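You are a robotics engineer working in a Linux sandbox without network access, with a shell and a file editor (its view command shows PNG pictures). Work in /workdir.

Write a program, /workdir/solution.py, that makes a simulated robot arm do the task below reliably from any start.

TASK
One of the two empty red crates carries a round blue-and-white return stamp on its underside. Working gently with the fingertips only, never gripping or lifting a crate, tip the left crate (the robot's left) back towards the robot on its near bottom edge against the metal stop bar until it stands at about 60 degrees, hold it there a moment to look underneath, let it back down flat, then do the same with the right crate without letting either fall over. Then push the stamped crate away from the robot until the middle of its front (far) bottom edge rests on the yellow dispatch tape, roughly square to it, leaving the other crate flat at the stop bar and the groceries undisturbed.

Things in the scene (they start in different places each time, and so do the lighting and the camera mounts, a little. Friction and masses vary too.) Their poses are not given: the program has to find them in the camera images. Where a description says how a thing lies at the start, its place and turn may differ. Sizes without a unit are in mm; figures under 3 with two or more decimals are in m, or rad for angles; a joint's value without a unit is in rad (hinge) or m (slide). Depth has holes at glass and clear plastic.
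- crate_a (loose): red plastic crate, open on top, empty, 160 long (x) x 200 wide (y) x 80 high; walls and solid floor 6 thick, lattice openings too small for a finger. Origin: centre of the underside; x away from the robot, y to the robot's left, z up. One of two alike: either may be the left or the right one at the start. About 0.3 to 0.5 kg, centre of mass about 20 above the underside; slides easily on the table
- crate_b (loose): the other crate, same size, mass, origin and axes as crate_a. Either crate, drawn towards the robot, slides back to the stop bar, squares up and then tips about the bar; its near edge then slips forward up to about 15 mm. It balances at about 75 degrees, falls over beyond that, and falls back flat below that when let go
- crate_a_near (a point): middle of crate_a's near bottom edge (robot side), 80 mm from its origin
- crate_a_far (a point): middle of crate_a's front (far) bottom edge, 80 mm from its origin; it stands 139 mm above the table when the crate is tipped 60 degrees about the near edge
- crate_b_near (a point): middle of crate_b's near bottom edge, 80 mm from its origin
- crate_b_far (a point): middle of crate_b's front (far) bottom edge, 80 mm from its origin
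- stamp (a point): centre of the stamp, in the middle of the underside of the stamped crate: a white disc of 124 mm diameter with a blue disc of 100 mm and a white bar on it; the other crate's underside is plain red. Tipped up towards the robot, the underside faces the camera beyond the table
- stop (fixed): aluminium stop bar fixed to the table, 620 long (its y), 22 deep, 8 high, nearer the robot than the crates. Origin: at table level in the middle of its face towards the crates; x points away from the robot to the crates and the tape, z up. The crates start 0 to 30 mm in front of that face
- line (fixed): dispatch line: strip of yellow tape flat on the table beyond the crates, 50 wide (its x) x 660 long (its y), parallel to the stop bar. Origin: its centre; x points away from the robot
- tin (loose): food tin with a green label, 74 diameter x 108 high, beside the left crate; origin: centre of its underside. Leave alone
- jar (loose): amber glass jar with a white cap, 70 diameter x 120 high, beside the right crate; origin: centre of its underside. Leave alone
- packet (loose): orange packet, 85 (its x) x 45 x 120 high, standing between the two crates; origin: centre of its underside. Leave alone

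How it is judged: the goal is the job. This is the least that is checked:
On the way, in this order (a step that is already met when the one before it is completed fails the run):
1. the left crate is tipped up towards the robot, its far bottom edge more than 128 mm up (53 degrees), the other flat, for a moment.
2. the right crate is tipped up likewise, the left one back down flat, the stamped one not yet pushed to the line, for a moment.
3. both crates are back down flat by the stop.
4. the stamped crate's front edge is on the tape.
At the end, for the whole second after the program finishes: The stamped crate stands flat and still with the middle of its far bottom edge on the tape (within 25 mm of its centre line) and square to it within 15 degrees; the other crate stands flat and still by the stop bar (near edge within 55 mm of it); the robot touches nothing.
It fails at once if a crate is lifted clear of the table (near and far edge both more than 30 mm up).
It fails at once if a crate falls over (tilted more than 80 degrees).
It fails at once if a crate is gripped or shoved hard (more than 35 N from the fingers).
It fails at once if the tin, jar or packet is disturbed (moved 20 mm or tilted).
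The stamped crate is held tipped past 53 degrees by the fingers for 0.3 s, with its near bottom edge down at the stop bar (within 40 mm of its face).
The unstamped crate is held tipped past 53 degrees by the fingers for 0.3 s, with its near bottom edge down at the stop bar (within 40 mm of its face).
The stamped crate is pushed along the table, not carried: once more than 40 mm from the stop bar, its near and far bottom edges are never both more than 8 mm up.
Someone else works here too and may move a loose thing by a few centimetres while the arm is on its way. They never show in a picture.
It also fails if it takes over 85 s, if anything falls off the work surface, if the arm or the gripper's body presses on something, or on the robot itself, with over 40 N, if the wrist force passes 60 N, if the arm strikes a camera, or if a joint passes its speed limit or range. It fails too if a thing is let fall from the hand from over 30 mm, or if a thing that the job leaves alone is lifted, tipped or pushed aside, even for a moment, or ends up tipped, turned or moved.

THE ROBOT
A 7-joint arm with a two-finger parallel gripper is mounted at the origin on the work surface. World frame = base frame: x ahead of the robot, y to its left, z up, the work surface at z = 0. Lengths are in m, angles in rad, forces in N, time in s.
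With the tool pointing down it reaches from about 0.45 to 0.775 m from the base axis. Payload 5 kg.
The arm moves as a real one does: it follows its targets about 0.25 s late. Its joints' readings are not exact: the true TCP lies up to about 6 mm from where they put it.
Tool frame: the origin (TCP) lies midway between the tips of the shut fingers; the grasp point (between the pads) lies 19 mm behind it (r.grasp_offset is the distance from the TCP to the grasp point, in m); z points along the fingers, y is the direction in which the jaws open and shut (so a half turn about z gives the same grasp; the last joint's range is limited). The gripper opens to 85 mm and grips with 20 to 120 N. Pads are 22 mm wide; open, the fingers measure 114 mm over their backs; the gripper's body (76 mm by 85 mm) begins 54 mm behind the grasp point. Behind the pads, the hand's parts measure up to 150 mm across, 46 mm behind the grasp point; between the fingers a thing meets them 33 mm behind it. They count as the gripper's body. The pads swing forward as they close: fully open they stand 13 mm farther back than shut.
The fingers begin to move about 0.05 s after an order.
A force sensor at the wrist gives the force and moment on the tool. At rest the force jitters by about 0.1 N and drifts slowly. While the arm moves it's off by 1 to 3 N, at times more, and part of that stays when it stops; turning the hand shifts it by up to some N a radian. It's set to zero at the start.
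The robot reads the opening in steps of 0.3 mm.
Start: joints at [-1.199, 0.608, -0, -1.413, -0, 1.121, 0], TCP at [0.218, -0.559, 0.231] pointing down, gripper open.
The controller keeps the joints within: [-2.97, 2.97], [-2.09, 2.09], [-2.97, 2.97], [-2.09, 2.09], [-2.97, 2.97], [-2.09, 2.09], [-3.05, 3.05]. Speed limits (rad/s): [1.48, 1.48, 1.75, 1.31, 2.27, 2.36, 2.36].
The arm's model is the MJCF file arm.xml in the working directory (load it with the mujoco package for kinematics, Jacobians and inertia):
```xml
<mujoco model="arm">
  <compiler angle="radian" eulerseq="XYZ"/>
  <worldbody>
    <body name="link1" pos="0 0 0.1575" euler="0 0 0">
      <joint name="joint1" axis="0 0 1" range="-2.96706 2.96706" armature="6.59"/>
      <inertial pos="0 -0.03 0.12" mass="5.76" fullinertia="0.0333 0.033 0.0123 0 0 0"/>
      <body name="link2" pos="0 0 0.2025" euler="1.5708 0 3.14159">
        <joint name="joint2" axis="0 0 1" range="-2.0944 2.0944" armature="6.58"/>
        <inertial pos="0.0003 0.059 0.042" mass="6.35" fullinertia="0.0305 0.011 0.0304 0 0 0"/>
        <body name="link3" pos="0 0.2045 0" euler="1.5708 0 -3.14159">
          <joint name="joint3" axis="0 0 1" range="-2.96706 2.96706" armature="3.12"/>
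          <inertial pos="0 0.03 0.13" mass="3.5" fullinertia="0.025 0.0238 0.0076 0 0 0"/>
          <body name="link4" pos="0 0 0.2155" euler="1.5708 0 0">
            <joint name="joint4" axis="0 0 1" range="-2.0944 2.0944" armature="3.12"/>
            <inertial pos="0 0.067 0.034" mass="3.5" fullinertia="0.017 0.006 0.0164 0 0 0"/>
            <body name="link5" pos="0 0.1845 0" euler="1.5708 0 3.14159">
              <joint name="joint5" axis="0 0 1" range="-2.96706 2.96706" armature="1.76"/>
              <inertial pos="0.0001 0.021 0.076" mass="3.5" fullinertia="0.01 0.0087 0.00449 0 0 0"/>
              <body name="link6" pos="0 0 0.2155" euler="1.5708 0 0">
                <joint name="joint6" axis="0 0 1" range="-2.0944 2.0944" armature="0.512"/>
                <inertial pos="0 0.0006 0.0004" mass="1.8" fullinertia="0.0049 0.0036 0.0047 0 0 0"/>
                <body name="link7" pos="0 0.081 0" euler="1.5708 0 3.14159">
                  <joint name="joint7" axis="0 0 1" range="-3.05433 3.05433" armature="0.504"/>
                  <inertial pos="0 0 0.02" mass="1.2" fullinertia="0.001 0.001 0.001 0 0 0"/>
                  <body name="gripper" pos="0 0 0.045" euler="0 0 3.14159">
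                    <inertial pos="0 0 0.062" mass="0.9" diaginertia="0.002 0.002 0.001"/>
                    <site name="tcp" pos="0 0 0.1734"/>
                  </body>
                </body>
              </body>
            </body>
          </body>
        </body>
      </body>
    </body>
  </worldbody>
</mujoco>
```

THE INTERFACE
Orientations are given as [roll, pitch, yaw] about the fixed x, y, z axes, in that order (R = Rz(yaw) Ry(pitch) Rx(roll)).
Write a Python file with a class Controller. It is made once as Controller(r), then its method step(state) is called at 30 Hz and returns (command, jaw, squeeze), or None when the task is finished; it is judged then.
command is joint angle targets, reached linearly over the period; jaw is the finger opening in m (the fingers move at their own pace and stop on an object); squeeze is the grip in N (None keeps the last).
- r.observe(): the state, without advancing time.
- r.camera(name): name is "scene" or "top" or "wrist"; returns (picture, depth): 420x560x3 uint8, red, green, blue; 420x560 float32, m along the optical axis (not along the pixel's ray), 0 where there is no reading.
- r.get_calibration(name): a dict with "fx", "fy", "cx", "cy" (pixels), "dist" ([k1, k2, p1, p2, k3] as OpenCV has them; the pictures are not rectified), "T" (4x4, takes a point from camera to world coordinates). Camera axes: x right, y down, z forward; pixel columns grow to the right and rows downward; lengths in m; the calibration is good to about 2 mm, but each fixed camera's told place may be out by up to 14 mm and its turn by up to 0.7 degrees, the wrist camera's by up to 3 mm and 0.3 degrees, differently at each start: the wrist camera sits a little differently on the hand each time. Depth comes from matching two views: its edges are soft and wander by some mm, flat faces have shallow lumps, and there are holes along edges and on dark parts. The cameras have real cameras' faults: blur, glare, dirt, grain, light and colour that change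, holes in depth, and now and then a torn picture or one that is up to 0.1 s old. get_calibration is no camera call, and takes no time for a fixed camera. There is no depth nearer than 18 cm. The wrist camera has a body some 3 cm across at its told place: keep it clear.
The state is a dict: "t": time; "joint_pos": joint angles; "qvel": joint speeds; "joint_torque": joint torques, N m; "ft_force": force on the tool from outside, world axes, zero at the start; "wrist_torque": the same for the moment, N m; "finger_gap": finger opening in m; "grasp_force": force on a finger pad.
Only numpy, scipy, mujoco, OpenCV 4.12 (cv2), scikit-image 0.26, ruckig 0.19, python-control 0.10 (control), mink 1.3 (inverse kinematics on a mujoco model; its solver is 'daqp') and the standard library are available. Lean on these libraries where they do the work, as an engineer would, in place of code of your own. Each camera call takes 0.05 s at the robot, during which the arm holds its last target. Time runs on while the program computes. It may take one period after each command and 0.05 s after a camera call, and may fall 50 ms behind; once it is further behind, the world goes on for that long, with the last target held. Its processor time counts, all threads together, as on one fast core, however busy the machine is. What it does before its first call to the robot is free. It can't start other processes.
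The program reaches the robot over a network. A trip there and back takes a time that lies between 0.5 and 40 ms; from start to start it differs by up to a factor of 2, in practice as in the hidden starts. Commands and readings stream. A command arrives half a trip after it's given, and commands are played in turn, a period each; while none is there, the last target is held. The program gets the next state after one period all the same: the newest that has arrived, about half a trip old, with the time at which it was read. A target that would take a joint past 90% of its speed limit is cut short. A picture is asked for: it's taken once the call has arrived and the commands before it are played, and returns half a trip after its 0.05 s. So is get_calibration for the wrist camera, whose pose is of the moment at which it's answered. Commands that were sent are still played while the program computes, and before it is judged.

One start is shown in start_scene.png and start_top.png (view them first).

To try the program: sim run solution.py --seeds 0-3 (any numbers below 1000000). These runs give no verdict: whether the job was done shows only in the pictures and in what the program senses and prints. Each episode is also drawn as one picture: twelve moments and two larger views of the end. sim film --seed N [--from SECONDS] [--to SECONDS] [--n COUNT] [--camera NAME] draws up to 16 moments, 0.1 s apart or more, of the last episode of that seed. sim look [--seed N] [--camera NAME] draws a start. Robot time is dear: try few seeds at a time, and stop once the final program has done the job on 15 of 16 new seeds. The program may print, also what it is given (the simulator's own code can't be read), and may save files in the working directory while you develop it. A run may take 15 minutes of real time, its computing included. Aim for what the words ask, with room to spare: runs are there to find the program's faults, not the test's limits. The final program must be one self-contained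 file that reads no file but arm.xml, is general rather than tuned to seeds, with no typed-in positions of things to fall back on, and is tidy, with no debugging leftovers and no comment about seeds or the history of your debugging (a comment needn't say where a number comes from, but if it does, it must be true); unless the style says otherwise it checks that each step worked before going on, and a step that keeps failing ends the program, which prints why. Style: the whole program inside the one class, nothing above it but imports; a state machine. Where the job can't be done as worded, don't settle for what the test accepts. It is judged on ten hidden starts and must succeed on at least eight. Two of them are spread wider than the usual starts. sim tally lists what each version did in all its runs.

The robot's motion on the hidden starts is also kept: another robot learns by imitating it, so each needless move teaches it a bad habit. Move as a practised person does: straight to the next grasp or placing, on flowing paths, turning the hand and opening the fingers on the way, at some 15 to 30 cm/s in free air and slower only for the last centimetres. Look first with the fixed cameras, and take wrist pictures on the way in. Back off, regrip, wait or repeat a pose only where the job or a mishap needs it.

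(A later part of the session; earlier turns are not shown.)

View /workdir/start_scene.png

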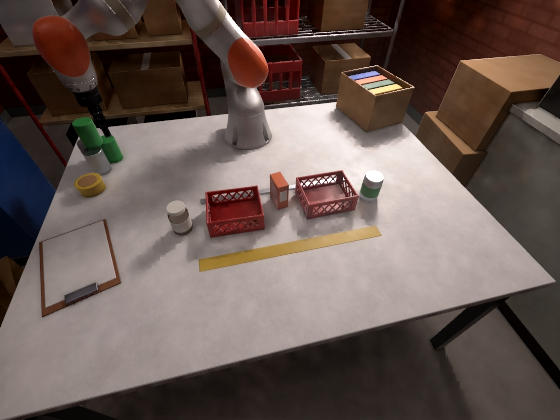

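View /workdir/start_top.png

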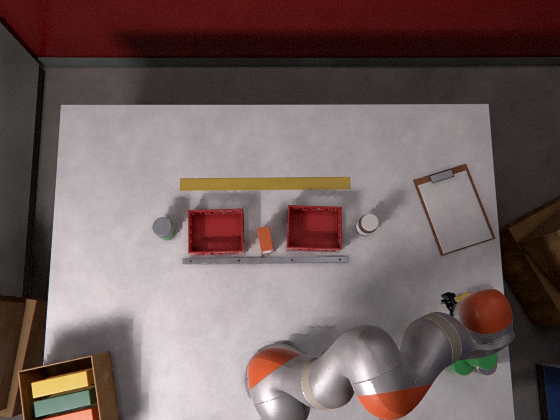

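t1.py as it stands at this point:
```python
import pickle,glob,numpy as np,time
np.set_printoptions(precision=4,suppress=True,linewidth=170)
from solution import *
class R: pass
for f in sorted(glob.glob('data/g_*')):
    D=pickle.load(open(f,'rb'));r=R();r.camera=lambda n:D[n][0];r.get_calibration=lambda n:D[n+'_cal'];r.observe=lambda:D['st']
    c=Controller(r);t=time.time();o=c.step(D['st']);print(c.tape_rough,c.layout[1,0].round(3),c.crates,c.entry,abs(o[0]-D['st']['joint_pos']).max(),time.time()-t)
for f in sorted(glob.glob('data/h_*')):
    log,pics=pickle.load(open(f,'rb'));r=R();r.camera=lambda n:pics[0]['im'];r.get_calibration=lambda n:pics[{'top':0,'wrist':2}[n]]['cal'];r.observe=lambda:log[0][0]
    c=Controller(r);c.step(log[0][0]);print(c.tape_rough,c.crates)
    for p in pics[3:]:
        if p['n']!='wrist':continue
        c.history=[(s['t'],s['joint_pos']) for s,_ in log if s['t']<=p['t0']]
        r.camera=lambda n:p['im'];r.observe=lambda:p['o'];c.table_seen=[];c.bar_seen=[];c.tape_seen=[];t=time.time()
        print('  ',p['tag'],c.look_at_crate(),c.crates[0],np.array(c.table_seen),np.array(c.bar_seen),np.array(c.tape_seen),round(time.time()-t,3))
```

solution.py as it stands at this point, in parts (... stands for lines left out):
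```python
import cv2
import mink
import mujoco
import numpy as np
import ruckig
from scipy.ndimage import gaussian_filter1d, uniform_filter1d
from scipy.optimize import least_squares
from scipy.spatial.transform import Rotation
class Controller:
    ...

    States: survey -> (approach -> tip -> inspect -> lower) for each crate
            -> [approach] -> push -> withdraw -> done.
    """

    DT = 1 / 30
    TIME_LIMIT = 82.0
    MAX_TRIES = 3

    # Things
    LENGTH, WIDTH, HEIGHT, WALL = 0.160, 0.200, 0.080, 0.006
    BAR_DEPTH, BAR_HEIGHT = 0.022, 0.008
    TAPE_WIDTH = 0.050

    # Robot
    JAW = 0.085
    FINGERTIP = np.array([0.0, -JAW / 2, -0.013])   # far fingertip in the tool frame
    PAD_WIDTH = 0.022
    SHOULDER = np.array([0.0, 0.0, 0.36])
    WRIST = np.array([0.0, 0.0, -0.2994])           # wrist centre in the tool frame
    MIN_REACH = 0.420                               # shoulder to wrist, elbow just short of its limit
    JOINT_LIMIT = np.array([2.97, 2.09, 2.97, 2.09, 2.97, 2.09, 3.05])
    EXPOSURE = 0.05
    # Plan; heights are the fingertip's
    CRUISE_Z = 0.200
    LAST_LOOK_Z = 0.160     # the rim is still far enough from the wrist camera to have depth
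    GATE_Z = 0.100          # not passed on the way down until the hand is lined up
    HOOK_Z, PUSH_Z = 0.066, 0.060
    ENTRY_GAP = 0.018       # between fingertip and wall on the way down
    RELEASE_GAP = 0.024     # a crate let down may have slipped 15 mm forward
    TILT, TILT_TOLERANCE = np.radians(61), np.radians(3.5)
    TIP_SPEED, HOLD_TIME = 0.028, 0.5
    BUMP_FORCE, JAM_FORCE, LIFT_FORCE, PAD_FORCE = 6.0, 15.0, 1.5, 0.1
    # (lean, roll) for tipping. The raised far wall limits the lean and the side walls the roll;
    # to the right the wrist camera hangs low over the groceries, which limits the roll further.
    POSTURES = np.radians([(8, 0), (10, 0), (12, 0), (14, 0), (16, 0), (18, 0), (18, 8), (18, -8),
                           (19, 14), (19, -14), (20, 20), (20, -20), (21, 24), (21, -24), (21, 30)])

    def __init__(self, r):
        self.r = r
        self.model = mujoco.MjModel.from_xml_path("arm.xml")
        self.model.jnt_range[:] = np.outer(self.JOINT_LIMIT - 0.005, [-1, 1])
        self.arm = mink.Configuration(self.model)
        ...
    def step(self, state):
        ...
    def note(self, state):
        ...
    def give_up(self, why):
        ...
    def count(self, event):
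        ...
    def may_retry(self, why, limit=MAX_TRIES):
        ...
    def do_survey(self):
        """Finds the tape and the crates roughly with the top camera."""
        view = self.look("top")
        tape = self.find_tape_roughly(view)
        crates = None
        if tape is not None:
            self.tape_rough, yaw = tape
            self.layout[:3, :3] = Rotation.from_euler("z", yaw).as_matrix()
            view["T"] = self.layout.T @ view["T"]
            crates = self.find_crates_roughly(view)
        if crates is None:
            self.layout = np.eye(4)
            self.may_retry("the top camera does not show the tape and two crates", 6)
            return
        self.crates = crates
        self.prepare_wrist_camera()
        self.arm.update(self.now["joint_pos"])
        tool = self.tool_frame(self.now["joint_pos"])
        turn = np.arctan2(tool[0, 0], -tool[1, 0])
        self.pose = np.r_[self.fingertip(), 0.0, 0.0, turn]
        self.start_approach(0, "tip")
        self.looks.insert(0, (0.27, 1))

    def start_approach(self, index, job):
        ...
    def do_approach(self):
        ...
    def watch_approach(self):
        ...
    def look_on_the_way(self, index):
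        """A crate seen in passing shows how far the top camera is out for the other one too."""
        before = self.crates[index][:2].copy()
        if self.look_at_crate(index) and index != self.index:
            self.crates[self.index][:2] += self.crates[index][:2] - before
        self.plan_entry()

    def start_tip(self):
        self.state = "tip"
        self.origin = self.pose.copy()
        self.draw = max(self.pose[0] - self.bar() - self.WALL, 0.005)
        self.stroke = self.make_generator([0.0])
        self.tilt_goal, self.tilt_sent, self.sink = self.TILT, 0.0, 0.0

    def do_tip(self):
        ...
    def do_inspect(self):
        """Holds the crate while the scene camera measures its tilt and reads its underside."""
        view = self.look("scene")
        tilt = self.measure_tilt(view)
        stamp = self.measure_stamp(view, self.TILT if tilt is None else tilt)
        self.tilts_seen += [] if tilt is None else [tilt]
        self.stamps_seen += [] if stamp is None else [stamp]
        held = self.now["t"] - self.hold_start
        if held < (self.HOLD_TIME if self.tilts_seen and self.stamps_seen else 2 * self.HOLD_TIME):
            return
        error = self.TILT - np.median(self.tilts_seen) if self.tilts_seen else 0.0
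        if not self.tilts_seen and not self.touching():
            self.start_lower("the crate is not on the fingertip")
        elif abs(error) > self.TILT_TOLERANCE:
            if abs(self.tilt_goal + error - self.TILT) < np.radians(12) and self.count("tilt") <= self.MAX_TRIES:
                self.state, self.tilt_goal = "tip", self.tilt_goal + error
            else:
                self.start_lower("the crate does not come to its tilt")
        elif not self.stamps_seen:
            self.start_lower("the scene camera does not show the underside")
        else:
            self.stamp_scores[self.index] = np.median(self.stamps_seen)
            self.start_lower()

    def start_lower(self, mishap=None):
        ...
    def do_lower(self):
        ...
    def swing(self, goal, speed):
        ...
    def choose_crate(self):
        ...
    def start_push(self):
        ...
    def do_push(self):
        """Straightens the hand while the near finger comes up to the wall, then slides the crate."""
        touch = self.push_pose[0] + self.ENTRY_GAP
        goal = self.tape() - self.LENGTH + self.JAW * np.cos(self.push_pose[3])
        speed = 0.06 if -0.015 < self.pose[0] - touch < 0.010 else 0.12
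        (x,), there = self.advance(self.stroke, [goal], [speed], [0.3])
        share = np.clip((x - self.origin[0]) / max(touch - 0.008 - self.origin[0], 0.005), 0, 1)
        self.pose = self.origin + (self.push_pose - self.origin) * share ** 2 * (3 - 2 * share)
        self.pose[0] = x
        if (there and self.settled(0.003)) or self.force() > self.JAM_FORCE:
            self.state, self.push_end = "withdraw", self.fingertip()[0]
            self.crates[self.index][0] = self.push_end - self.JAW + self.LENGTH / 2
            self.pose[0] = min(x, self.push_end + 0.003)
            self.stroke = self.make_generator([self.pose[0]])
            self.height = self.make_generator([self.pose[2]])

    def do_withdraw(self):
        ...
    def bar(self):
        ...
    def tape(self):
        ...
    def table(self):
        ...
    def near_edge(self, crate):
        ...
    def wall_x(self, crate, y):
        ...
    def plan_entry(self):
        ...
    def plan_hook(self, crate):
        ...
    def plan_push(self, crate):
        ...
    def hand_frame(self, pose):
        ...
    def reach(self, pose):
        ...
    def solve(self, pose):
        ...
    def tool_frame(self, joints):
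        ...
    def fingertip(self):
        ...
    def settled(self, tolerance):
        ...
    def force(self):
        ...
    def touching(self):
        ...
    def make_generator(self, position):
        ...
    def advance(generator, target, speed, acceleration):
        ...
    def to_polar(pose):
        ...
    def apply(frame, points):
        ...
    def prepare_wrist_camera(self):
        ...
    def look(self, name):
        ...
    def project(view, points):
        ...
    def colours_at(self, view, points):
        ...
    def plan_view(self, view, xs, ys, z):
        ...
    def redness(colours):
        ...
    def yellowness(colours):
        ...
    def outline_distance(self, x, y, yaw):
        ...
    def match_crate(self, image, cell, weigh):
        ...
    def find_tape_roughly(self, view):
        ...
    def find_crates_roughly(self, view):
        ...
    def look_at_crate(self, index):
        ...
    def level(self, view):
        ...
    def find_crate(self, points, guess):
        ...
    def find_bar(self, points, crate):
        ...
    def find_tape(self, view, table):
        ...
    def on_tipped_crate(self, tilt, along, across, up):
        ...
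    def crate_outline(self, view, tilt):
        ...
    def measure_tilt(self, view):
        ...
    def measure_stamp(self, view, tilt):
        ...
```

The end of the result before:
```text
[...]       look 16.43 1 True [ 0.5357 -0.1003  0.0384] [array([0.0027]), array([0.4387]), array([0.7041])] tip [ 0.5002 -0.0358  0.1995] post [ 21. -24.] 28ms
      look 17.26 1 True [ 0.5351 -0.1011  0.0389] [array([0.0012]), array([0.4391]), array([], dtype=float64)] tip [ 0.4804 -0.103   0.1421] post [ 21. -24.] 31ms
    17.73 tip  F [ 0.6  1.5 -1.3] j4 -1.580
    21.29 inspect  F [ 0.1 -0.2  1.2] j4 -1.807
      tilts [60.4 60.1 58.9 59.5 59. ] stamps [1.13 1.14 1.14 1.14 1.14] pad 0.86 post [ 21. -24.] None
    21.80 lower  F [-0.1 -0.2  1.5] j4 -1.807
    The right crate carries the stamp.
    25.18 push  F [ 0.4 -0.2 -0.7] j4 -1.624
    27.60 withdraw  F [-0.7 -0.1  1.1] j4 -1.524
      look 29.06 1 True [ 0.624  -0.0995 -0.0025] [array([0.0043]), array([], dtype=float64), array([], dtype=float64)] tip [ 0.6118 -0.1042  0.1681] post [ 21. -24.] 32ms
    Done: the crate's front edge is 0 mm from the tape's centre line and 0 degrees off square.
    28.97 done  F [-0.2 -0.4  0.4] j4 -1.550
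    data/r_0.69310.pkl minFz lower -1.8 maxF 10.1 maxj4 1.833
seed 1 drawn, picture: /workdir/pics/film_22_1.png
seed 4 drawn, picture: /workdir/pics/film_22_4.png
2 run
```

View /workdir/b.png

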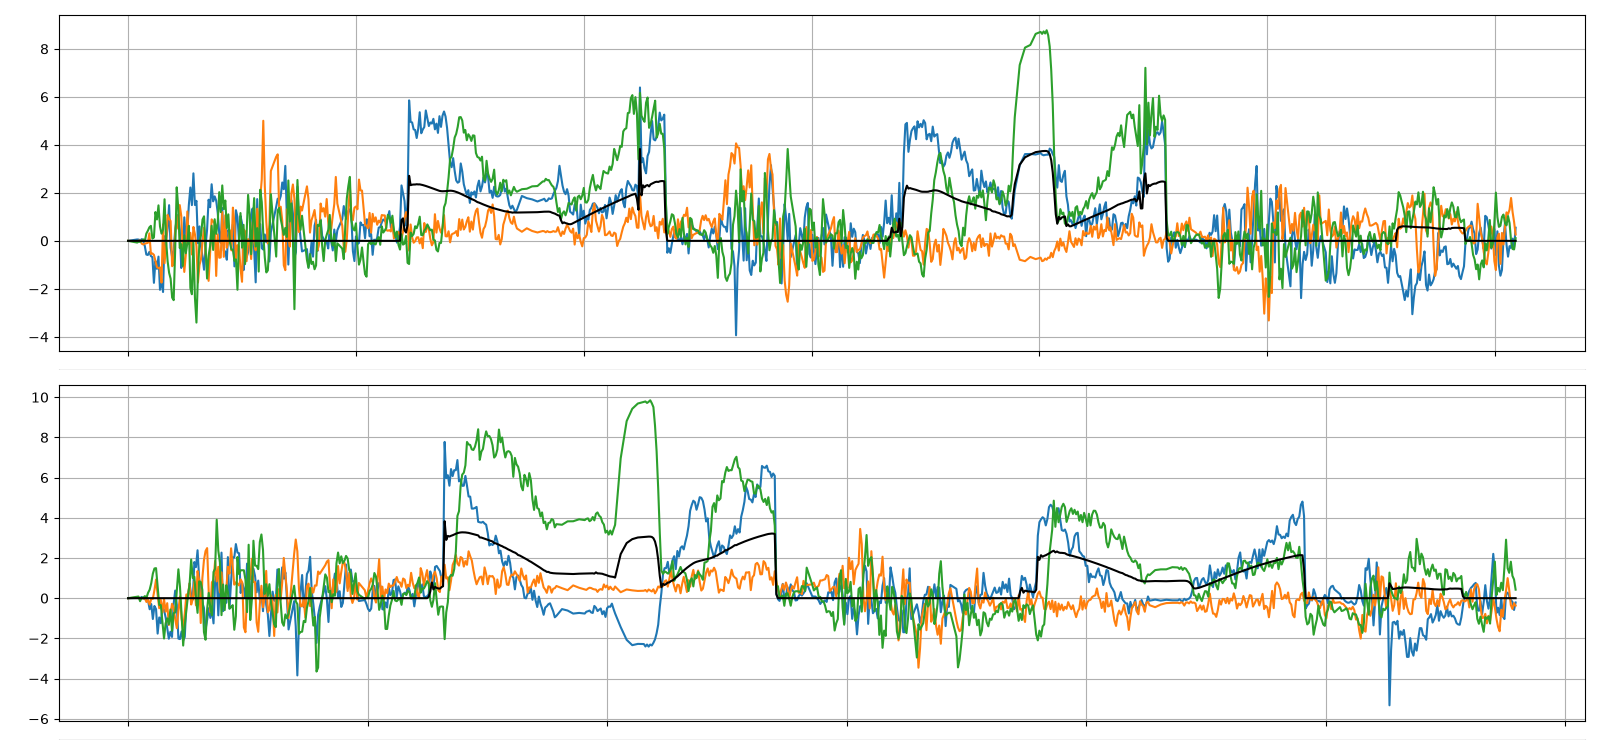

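```bash
cd /workdir; cat > ed.py <<'E'
s=open('solution.py').read()
def rep(a,b):
    global s
    assert s.count(a)==1,a
    s=s.replace(a,b)
rep("(19, 14), (19, -14), (20, 20), (20, -20), (21, 24), (21, -24), (21, 30)])","(18, 14), (18, -14), (18, 20), (18, -20), (18, 25), (18, -25), (18, 30),\n                           (20, -25), (20, 30)])")
rep("    TILT, TILT_TOLERANCE = np.radians(61), np.radians(3.5)\n","    TILT, MIN_TILT, MAX_OVERSHOOT = np.radians([61, 56.5, 4])\n    TILT_PLUS_LEAN = np.radians(78)     # any more brings the raised rim close to the hand\n")
rep("        self.tilt_goal, self.tilt_sent, self.sink = self.TILT, 0.0, 0.0","        self.tilt_wanted = min(self.TILT, self.TILT_PLUS_LEAN - self.pose[3])\n        self.tilt_goal, self.tilt_sent, self.sink = self.tilt_wanted, 0.0, 0.0")
rep("""        error = self.TILT - np.median(self.tilts_seen) if self.tilts_seen else 0.0
""","""        tilt = np.median(self.tilts_seen) if self.tilts_seen else self.tilt_wanted
""")
rep("""        elif abs(error) > self.TILT_TOLERANCE:
            if abs(self.tilt_goal + error - self.TILT) < np.radians(12) and self.count("tilt") <= self.MAX_TRIES:
                self.state, self.tilt_goal = "tip", self.tilt_goal + error
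""","""        elif not self.MIN_TILT <= tilt <= self.tilt_wanted + self.MAX_OVERSHOOT:
            goal = self.tilt_goal + self.tilt_wanted - tilt
            if abs(goal - self.tilt_wanted) < np.radians(12) and self.count("tilt") <= self.MAX_TRIES:
                self.state, self.tilt_goal = "tip", goal
""")
rep("""            self.start_lower()
""","""            angle = f"{np.degrees(tilt):.0f} degrees" if self.tilts_seen else "a tilt that could not be measured"
            print(f"Held the {self.SIDES[self.index]} crate at {angle};"
                  f" stamp score {self.stamp_scores[self.index]:.2f}.")
            self.start_lower()
""")
rep("    MAX_TRIES = 3\n",'    MAX_TRIES = 3\n    SIDES = ("left", "right")\n')
rep("""        speed = 0.06 if -0.015 < self.pose[0] - touch < 0.010 else 0.12
""","""        if self.pose[0] < touch - 0.015:
            speed = 0.12 / max(np.linalg.norm(self.push_pose[3:] - self.origin[3:]) / 0.2, 1.0)
        else:
            speed = 0.06 if self.pose[0] < touch + 0.010 else 0.12
""")
open('solution.py','w').write(s)
E
python ed.py
cat solution.py tail.py > dev.py
cp dev.py devA.py; cat >> devA.py <<'E'
B2=Controller
class Controller(B2):
    # faults: first look sees crate 40 mm off; first hook misses the wall; first push stops short
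    done=set()
    def once(s,k):
        if k in s.done: return False
        s.done.add(k); return True
    def look_on_the_way(s,i):
        B2.look_on_the_way(s,i)
        if i==0 and s.once('a'): s.crates[0]+= [.03,-.03,0]; s.plan_entry()
    def look_at_crate(s,i):
        ok=B2.look_at_crate(s,i)
        if i==1 and s.index==1 and not s.looks and s.fingertip()[2]<.17 and s.once('b'): s.crates[1][0]-=.045
        return ok
    def tape(s):
        if s.state=='withdraw': s.once('c')
        return B2.tape(s)-(0 if 'c' in s.done else .035)
E
sim run devA.py --seeds 5 | cut -c1-190; sim run dev.py --seeds 6-9 | cut -c1-190
```

```text
seed 5: ran (25.6 s, 0.07 s of it while the program computed)
  peaks (forces smoothed over 0.04 s; joint_speed as a share of its limit): {'wrist_N': 10.74, 'joint_speed': 0.36}
  printed:
    0.00 approach [array([0.5087, 0.18  , 0.    ]), array([ 0.5127, -0.164 ,  0.    ])] F [0. 0. 0.] j4 -1.413
      look 2.67 1 True [ 0.5176 -0.1642  0.0459] [array([0.0015]), array([0.4286]), array([0.6857])] tip [ 0.5249 -0.054   0.2   ] post [8. 0.] 30ms
      look 3.45 0 True [0.5104 0.1757 0.0166] [array([0.0014]), array([0.4264]), array([0.6837])] tip [0.4912 0.1209 0.2   ] post [8. 0.] 28ms
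      look 4.40 0 True [0.5096 0.1768 0.0153] [array([0.0012]), array([0.4266]), array([0.6837])] tip [0.4792 0.1545 0.1551] post [12.  0.] 29ms
    5.57 tip  F [ 1.4 -0.4 -0.6] j4 -1.878
    8.87 inspect  F [ 2.5 -0.2  2.8] j4 -2.051
    Held the left crate at 62 degrees; stamp score 1.16.
      tilts [62.3 61.1 61.7 62.9 63. ] stamps [1.13 1.16 1.18 1.15 1.16] pad 1.54 post [8. 0.] None
    9.35 lower  F [ 2.3 -0.2  2.9] j4 -2.051
    12.72 approach  F [ 1. -0.  0.] j4 -1.883
      look 14.92 1 True [ 0.516  -0.1654  0.0504] [array([0.0014]), array([0.428]), array([0.6857])] tip [ 0.4801 -0.1017  0.2   ] post [10.  0.] 29ms
      look 15.70 1 True [ 0.5165 -0.1659  0.0503] [array([0.]), array([0.4295]), array([0.6867])] tip [ 0.4607 -0.169   0.1469] post [10.  0.] 29ms
    16.90 tip  F [ 1.  -0.3 -0.4] j4 -1.961
    19.80 inspect  F [1.3 0.2 0.2] j4 -2.085
      tilts [] stamps [] pad 0.00 post [10.  0.] the crate is not on the fingertip
    20.73 lower  F [ 0.8 -0.2  0.1] j4 -2.085
    Stopped in state 'lower': the crate does not come back down flat.
    24.27 done  F [-0.4 -0.3  0.3] j4 -1.911
    data/r_0.68267.pkl minFz lower -1.3 maxF 15.9 maxj4 2.085
seed 5 drawn, picture: /workdir/pics/film_23_5.png
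1 run
seed 6: ran (28.88 s, 0.19 s of it while the program computed)
  peaks (forces smoothed over 0.04 s; joint_speed as a share of its limit): {'wrist_N': 8.13, 'joint_speed': 0.36}
  printed:
    0.00 approach [array([0.5347, 0.144 , 0.    ]), array([ 0.5467, -0.22  ,  0.    ])] F [0. 0. 0.] j4 -1.413
      look 2.64 1 True [ 0.5438 -0.2153 -0.0658] [array([0.0035]), array([0.4388]), array([0.7317])] tip [ 0.5278 -0.0958  0.2   ] post [8. 0.] 29ms
      look 3.43 0 True [0.5346 0.1482 0.0223] [array([0.0033]), array([0.4416]), array([0.7337])] tip [0.5059 0.0881 0.2   ] post [8. 0.] 26ms
      look 4.25 0 True [0.534  0.1497 0.0255] [array([0.0034]), array([0.443]), array([0.7367])] tip [0.4794 0.1466 0.1432] post [8. 0.] 29ms
    4.75 tip  F [ 0.5 -0.4 -0.1] j4 -1.835
    8.25 inspect  F [ 2.  -0.2  1.4] j4 -2.042
    Held the left crate at 64 degrees; stamp score -0.01.
      tilts [63.7 62.3 64.  63.6 64.1] stamps [-0.01 -0.04 -0.02 -0.    0.01] pad 1.22 post [8. 0.] None
    8.77 lower  F [ 1.7 -0.3  2.1] j4 -2.042
    12.19 approach  F [ 0.3 -0.2  0.2] j4 -1.868
      look 14.43 1 True [ 0.5428 -0.2162 -0.0703] [array([0.0034]), array([0.4388]), array([0.7307])] tip [ 0.5006 -0.1499  0.2   ] post [8. 0.] 29ms
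      look 15.25 1 True [ 0.544  -0.2142 -0.0639] [array([0.0036]), array([0.44]), array([0.7327])] tip [ 0.4874 -0.2104  0.1433] post [8. 0.] 28ms
    15.75 tip  F [ 0.7 -0.9 -0.5] j4 -1.739
    19.48 inspect  F [ 1.7 -0.2  1.8] j4 -1.977
    Held the right crate at 62 degrees; stamp score 1.08.
      tilts [60.8 62.2 62.2 62.4 62.1] stamps [1.09 1.08 1.08 1.08 1.09] pad 1.06 post [8. 0.] None
    20.00 lower  F [ 1.7 -0.1  2. ] j4 -1.977
    The right crate carries the stamp.
    23.38 push  F [-0.2  0.   0.1] j4 -1.806
    26.04 withdraw  F [-0.7  0.1  1.7] j4 -1.321
      look 27.46 1 True [ 0.6499 -0.2099  0.0006] [array([0.0045]), array([], dtype=float64), array([], dtype=float64)] tip [ 0.6405 -0.2092  0.1675] post [8. 0.] 27ms
    Done: the crate's front edge is 3 mm from the tape's centre line and 0 degrees off square.
    27.38 done  F [-0.3 -0.6  0.2] j4 -1.351
    data/r_0.73270.pkl minFz lower -0.6 maxF 11.8 maxj4 2.042
seed 7: ran (31.57 s, 0.14 s of it while the program computed)
  peaks (forces smoothed over 0.04 s; joint_speed as a share of its limit): {'wrist_N': 8.27, 'joint_speed': 0.36}
  printed:
    0.00 approach [array([0.5437, 0.128 , 0.    ]), array([ 0.5277, -0.236 ,  0.    ])] F [0. 0. 0.] j4 -1.413
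      look 2.50 1 True [ 0.5222 -0.236  -0.0061] [array([0.0035]), array([0.4312]), array([0.6987])] tip [ 0.5288 -0.1118  0.2   ] post [8. 0.] 29ms
      look 3.28 0 True [ 0.5391  0.1248 -0.0379] [array([0.0034]), array([0.4341]), array([0.7007])] tip [0.5103 0.0711 0.2   ] post [12.  0.] 28ms
      look 4.10 0 True [ 0.5385  0.1264 -0.0283] [array([0.0031]), array([0.4345]), array([], dtype=float64)] tip [0.4838 0.1277 0.1433] post [12.  0.] 25ms
    4.60 tip  F [-0.6  0.1 -1. ] j4 -1.777
    8.33 inspect  F [ 0.1 -0.3  2. ] j4 -2.026
    Held the left crate at 60 degrees; stamp score 1.10.
      tilts [60.4 59.9 60.4 59.9 60.2] stamps [1.1  1.09 1.1  1.1  1.1 ] pad 1.07 post [12.  0.] None
    8.84 lower  F [ 0.1 -0.7  2.4] j4 -2.026
    12.23 approach  F [ 0.5  0.1 -0.1] j4 -1.848
      look 14.50 1 True [ 0.521  -0.2348 -0.0082] [array([0.0033]), array([0.432]), array([0.6987])] tip [ 0.4834 -0.1699  0.2   ] post [8. 0.] 26ms
      look 15.32 1 True [ 0.521  -0.2353 -0.0043] [array([0.0033]), array([0.433]), array([0.6957])] tip [ 0.4653 -0.234   0.1433] post [8. 0.] 26ms
    15.82 tip  F [ 0.6 -0.6 -1. ] j4 -1.770
    19.22 inspect  F [ 0.3 -0.6  2. ] j4 -1.958
    Held the right crate at 61 degrees; stamp score 0.08.
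      tilts [60.6 59.9 60.5 60.1 61.7] stamps [0.06 0.09 0.08 0.08 0.1 ] pad 1.04 post [8. 0.] None
    19.73 lower  F [ 0.  -0.1  2.1] j4 -1.958
    The left crate carries the stamp.
    23.08 approach  F [-0.3 -0.4 -0.5] j4 -1.791
      look 25.32 0 True [ 0.5162  0.1264 -0.0197] [array([0.0034]), array([0.4342]), array([0.7007])] tip [0.5141 0.0631 0.2   ] post [0. 0.] 29ms
      look 26.11 0 True [ 0.5152  0.1282 -0.0129] [array([0.0022]), array([0.4342]), array([0.7007])] tip [0.5034 0.1248 0.1469] post [0. 0.] 25ms
    26.81 push  F [-1.1  0.5 -0.1] j4 -1.901
    28.77 withdraw  F [-0.9 -0.2  0.8] j4 -1.524
      look 30.19 0 True [0.6182 0.1291 0.0009] [array([0.004]), array([], dtype=float64), array([0.6997])] tip [0.6072 0.127  0.1674] post [0. 0.] 25ms
    Done: the crate's front edge is 2 mm from the tape's centre line and 0 degrees off square.
    30.11 done  F [-0.   0.2  0.2] j4 -1.550
    data/r_0.70574.pkl minFz lower -0.9 maxF 9.2 maxj4 2.026
seed 8: ran (28.6 s, 0.13 s of it while the program computed)
  peaks (forces smoothed over 0.04 s; joint_speed as a share of its limit): {'wrist_N': 8.64, 'joint_speed': 0.36}
  printed:
    0.00 approach [array([0.5117, 0.168 , 0.    ]), array([ 0.5077, -0.184 ,  0.    ])] F [0. 0. 0.] j4 -1.413
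      look 2.92 1 True [ 0.5116 -0.1711 -0.0413] [array([0.004]), array([0.4216]), array([0.7077])] tip [ 0.5202 -0.0664  0.2   ] post [8. 0.] 26ms
      look 3.77 0 True [0.5139 0.1746 0.0271] [array([0.0038]), array([0.4219]), array([0.7067])] tip [0.489  0.1246 0.2   ] post [10.  0.] 26ms
      look 4.60 0 True [0.5125 0.1757 0.0408] [array([0.0035]), array([0.4215]), array([0.7077])] tip [0.4589 0.1738 0.1432] post [10.  0.] 27ms
    5.10 tip  F [-1.   1.2 -0.9] j4 -1.843
    8.57 inspect  F [-1.   0.4  2.7] j4 -2.046
    Held the left crate at 60 degrees; stamp score -0.01.
      tilts [59.8 59.  60.6 60. ] stamps [-0.02  0.   -0.02 -0.01] pad 0.93 post [10.  0.] None
    8.98 lower  F [-0.6  0.6  3. ] j4 -2.046
    12.34 approach  F [-0.3  1.1  0.9] j4 -1.874
      look 14.60 1 True [ 0.5109 -0.1729 -0.0362] [array([0.0037]), array([0.4229]), array([0.7077])] tip [ 0.4727 -0.1091  0.2   ] post [10.  0.] 29ms
      look 15.43 1 True [ 0.5113 -0.1733 -0.028 ] [array([0.0035]), array([0.4243]), array([0.7097])] tip [ 0.4555 -0.1698  0.1433] post [10.  0.] 30ms
    15.93 tip  F [ 0.6 -0.  -0.3] j4 -1.849
    19.36 inspect  F [-0.1  0.6  3. ] j4 -2.044
    Held the right crate at 61 degrees; stamp score 1.14.
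      tilts [59.2 61.2 61.1 61.2] stamps [1.16 1.14 1.13 1.13] pad 1.03 post [10.  0.] None
    19.77 lower  F [-0.5  0.5  3. ] j4 -2.044
    The right crate carries the stamp.
    23.17 push  F [-0.6  0.3  0.5] j4 -1.870
    25.77 withdraw  F [-1.2  0.3  1.3] j4 -1.456
      look 27.23 1 True [ 0.6264 -0.1716 -0.0037] [array([0.0048]), array([], dtype=float64), array([], dtype=float64)] tip [ 0.6153 -0.1711  0.1681] post [10.  0.] 28ms
    Done: the crate's front edge is 1 mm from the tape's centre line and 0 degrees off square.
    27.13 done  F [0.3 0.6 0.6] j4 -1.483
    data/r_0.70575.pkl minFz lower -0.7 maxF 9.5 maxj4 2.046
seed 9: ran (27.93 s, 0.16 s of it while the program computed)
  peaks (forces smoothed over 0.04 s; joint_speed as a share of its limit): {'wrist_N': 9.68, 'joint_speed': 0.36}
  printed:
    0.00 approach [array([0.5402, 0.02  , 0.    ]), array([ 0.5202, -0.332 ,  0.    ])] F [0. 0. 0.] j4 -1.413
      look 2.25 1 True [ 0.5053 -0.3386  0.0014] [array([0.0044]), array([0.4213]), array([0.7012])] tip [ 0.4817 -0.2263  0.2   ] post [10.  0.] 27ms
      look 3.03 0 True [0.5254 0.0124 0.0528] [array([0.0043]), array([0.4194]), array([0.6992])] tip [ 0.4921 -0.0456  0.1998] post [18.  0.] 28ms
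      look 3.82 0 True [0.526  0.0119 0.0672] [array([0.0028]), array([0.419]), array([], dtype=float64)] tip [0.4708 0.0087 0.1469] post [18.  0.] 27ms
    4.32 tip  F [-0.2 -0.5 -0.7] j4 -1.773
    8.05 inspect  F [ 0.1 -0.4  1.3] j4 -2.038
    Held the left crate at 60 degrees; stamp score 0.06.
      tilts [60.4 60.6 59.4 59.9 60.4] stamps [0.06 0.09 0.04 0.06 0.08] pad 0.79 post [18.  0.] None
    8.53 lower  F [-0.4 -0.4  1.6] j4 -2.038
    11.91 approach  F [-0.4 -0.7  0.1] j4 -1.850
      look 14.03 1 True [ 0.5042 -0.3407  0.003 ] [array([0.0045]), array([0.4202]), array([0.7012])] tip [ 0.4609 -0.2788  0.2   ] post [8. 0.] 29ms
      look 14.82 1 True [ 0.5044 -0.3396 -0.0007] [array([0.0032]), array([0.4224]), array([0.7012])] tip [ 0.4485 -0.3408  0.1469] post [8. 0.] 28ms
    15.35 tip  F [-0.6 -0.4 -1.8] j4 -1.635
    18.68 inspect  F [ 1.8 -0.5  1.9] j4 -1.797
    Held the right crate at 63 degrees; stamp score 1.11.
      tilts [61.6 61.8 62.7 63.2 62.7] stamps [1.1  1.11 1.12 1.11 1.11] pad 1.53 post [8. 0.] None
    19.17 lower  F [ 1.5 -0.3  2.4] j4 -1.797
    The right crate carries the stamp.
    22.58 push  F [ 0.3 -0.5 -0.1] j4 -1.643
    25.10 withdraw  F [-1.6 -0.2  1.5] j4 -1.217
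      look 26.54 1 True [ 0.6174 -0.3397 -0.0005] [array([0.0053]), array([], dtype=float64), array([], dtype=float64)] tip [ 0.6084 -0.3396  0.1674] post [8. 0.] 29ms
    Done: the crate's front edge is 4 mm from the tape's centre line and 0 degrees off square.
    26.47 done  F [ 0.9 -0.1  0.9] j4 -1.245
    data/r_0.71418.pkl minFz lower -1.1 maxF 14.8 maxj4 2.038
seed 6 drawn, picture: /workdir/pics/film_27_6.png
seed 7 drawn, picture: /workdir/pics/film_27_7.png
seed 8 drawn, picture: /workdir/pics/film_27_8.png
seed 9 drawn, picture: /workdir/pics/film_27_9.png
4 run
```

```bash
cd /workdir; cat > ed.py <<'E'
s=open('solution.py').read()
def rep(a,b):
    global s
    assert s.count(a)==1,a
    s=s.replace(a,b)
rep('''            self.start_lower("the crate is not on the fingertip")
''','''            if self.may_retry("the fingertip missed the wall"):
                self.start_approach(self.index, "tip")
''')
rep('6.0, 15.0, 1.5, 0.1','6.0, 18.0, 1.5, 0.1')
rep('''roughly with the top camera."""
        view = self.look("top")''','''roughly with the top camera or, failing that, the scene camera."""
        view = self.look("top" if self.count("survey") <= self.MAX_TRIES else "scene")''')
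rep('"the top camera does not show the tape and two crates", 6','"the fixed cameras do not show the tape and two crates", 2 * self.MAX_TRIES')
rep("how far the top camera is out","how far the survey is out")
open('solution.py','w').write(s)
E
python ed.py; cat > t1.py <<'E'
import pickle,glob,numpy as np,time
np.set_printoptions(precision=3,suppress=True,linewidth=170)
from solution import *
class R: pass
for f in sorted(glob.glob('data/g_*')):
  for cam in('top','scene'):
    D=pickle.load(open(f,'rb'));r=R();r.camera=lambda n:D[cam][0];r.get_calibration=lambda n:D[(n if n=='wrist' else cam)+'_cal'];r.observe=lambda:D['st']
    c=Controller(r);o=c.step(D['st']);print(cam,round(c.tape_rough,3),c.layout[1,0].round(3),c.crates)
E
python t1.py; python - <<'E'
a=open('/workdir/devA.py').read(); open('/workdir/devA.py','w').write(open('/workdir/solution.py').read()+open('/workdir/tail.py').read()+a[a.index('B2=Controller'):])
E
sim run devA.py --seeds 5 | cut -c1-190
```

```text
top 0.69 0.02 [array([0.516, 0.124, 0.   ]), array([ 0.528, -0.236,  0.   ])]
scene 0.696 0.021 [array([0.57 , 0.116, 0.   ]), array([ 0.578, -0.22 ,  0.   ])]
top 0.669 -0.003 [array([0.507, 0.04 , 0.   ]), array([ 0.499, -0.312,  0.   ])]
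scene 0.657 0.008 [array([0.543, 0.032, 0.   ]), array([ 0.535, -0.316,  0.   ])]
top 0.752 -0.1 [array([0.558, 0.252, 0.   ]), array([ 0.562, -0.1  ,  0.   ])]
scene 0.733 -0.091 [array([0.583, 0.208, 0.   ]), array([ 0.583, -0.1  ,  0.   ])]
top 0.693 0.104 [array([0.519, 0.28 , 0.   ]), array([ 0.523, -0.072,  0.   ])]
scene 0.714 0.109 [array([0.584, 0.224, 0.   ]), array([ 0.588, -0.104,  0.   ])]
top 0.683 -0.061 [array([0.509, 0.18 , 0.   ]), array([ 0.513, -0.164,  0.   ])]
scene 0.684 -0.048 [array([0.558, 0.16 , 0.   ]), array([ 0.562, -0.176,  0.   ])]
top 0.701 -0.107 [array([0.515, 0.336, 0.   ]), array([ 0.519, -0.02 ,  0.   ])]
scene 0.698 -0.097 [array([0.552, 0.316, 0.   ]), array([ 0.56 , -0.028,  0.   ])]
top 0.733 -0.021 [array([0.535, 0.144, 0.   ]), array([ 0.547, -0.22 ,  0.   ])]
scene 0.733 -0.02 [array([0.575, 0.14 , 0.   ]), array([ 0.587, -0.22 ,  0.   ])]
top 0.706 -0.059 [array([0.544, 0.128, 0.   ]), array([ 0.528, -0.236,  0.   ])]
scene 0.687 -0.068 [array([0.569, 0.14 , 0.   ]), array([ 0.557, -0.22 ,  0.   ])]
seed 5: ran (43.88 s, 0.16 s of it while the program computed)
  peaks (forces smoothed over 0.04 s; joint_speed as a share of its limit): {'wrist_N': 10.74, 'joint_speed': 0.36}
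  printed:
    0.00 approach [array([0.5087, 0.18  , 0.    ]), array([ 0.5127, -0.164 ,  0.    ])] F [0. 0. 0.] j4 -1.413
      look 2.67 1 True [ 0.5176 -0.1642  0.0459] [array([0.0015]), array([0.4286]), array([0.6857])] tip [ 0.5249 -0.054   0.2   ] post [8. 0.] 28ms
      look 3.45 0 True [0.5104 0.1757 0.0166] [array([0.0014]), array([0.4264]), array([0.6837])] tip [0.4912 0.1209 0.2   ] post [8. 0.] 27ms
      look 4.40 0 True [0.5096 0.1768 0.0153] [array([0.0012]), array([0.4266]), array([0.6837])] tip [0.4792 0.1545 0.1551] post [12.  0.] 29ms
    5.57 tip  F [ 1.4 -0.4 -0.6] j4 -1.878
    8.87 inspect  F [ 2.5 -0.2  2.8] j4 -2.051
    Held the left crate at 62 degrees; stamp score 1.16.
      tilts [62.3 61.1 61.7 62.9 63. ] stamps [1.13 1.16 1.18 1.15 1.16] pad 1.54 post [8. 0.] None
    9.35 lower  F [ 2.3 -0.2  2.9] j4 -2.051
    12.72 approach  F [ 1. -0.  0.] j4 -1.883
      look 14.92 1 True [ 0.516  -0.1654  0.0504] [array([0.0014]), array([0.428]), array([0.6857])] tip [ 0.4801 -0.1017  0.2   ] post [10.  0.] 27ms
      look 15.70 1 True [ 0.5165 -0.1659  0.0503] [array([0.]), array([0.4295]), array([0.6867])] tip [ 0.4607 -0.169   0.1469] post [10.  0.] 29ms
    16.90 tip  F [ 1.  -0.3 -0.4] j4 -1.961
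    19.80 inspect  F [1.3 0.2 0.2] j4 -2.085
    Trying again: the fingertip missed the wall.
    20.73 approach  F [ 0.8 -0.2  0.1] j4 -2.085
      look 22.16 1 True [ 0.5163 -0.1657  0.0512] [array([0.0012]), array([0.4303]), array([], dtype=float64)] tip [ 0.4072 -0.1711  0.1902] post [8. 0.] 25ms
      look 22.97 1 True [ 0.5162 -0.1651  0.0513] [array([0.001]), array([0.4302]), array([0.6867])] tip [ 0.4528 -0.1707  0.1501] post [8. 0.] 24ms
    23.67 tip  F [-0.5  0.  -1.6] j4 -1.866
    27.03 inspect  F [ 2.  -0.1  1.5] j4 -2.048
    Held the right crate at 64 degrees; stamp score 0.01.
      tilts [62.8 63.7 62.5 63.6 64. ] stamps [ 0.01  0.03  0.1  -0.02 -0.07] pad 1.01 post [8. 0.] None
    27.52 lower  F [ 1.8 -0.1  1.8] j4 -2.048
    The left crate carries the stamp.
    30.90 approach  F [ 0.7 -0.1 -0.1] j4 -1.878
      look 33.06 0 True [ 0.5073  0.1764 -0.0019] [array([0.0014]), array([0.4263]), array([0.6837])] tip [0.5039 0.1076 0.2   ] post [0. 0.] 27ms
      look 33.83 0 True [ 0.506   0.1767 -0.0005] [array([0.0014]), array([0.426]), array([0.6837])] tip [0.4947 0.1757 0.1481] post [0. 0.] 28ms
    34.57 push  F [ 0.2  0.3 -0.1] j4 -1.880
    36.20 withdraw  F [-0.6 -0.1  1.7] j4 -1.644
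      look 37.65 0 True [ 0.5666  0.1762 -0.0021] [array([0.0019]), array([0.4256]), array([0.6837])] tip [0.5573 0.1767 0.168 ] post [0. 0.] 25ms
    Trying again: the crate stopped short of the tape.
    37.57 approach  F [ 0.7 -0.7 -0. ] j4 -1.665
      look 38.23 0 True [ 0.5667  0.1756 -0.0037] [array([0.0019]), array([0.4257]), array([0.6847])] tip [0.5543 0.1761 0.1863] post [0. 0.] 26ms
      look 39.01 0 True [ 0.5667  0.1768 -0.0074] [array([0.0005]), array([0.4257]), array([0.6837])] tip [0.554  0.1754 0.1435] post [0. 0.] 26ms
    39.71 push  F [0.5 0.4 0.4] j4 -1.702
    41.08 withdraw  F [-1.3 -0.1  2. ] j4 -1.535
      look 42.48 0 True [0.6006 0.1762 0.0018] [array([0.0019]), array([], dtype=float64), array([0.6847])] tip [0.591  0.1761 0.1673] post [0. 0.] 25ms
    Done: the crate's front edge is 4 mm from the tape's centre line and 0 degrees off square.
    42.41 done  F [ 0.9  0.2 -0.3] j4 -1.559
    data/r_0.68267.pkl minFz lower -0.5 maxF 15.9 maxj4 2.085
seed 5 drawn, picture: /workdir/pics/film_28_5.png
1 run
```

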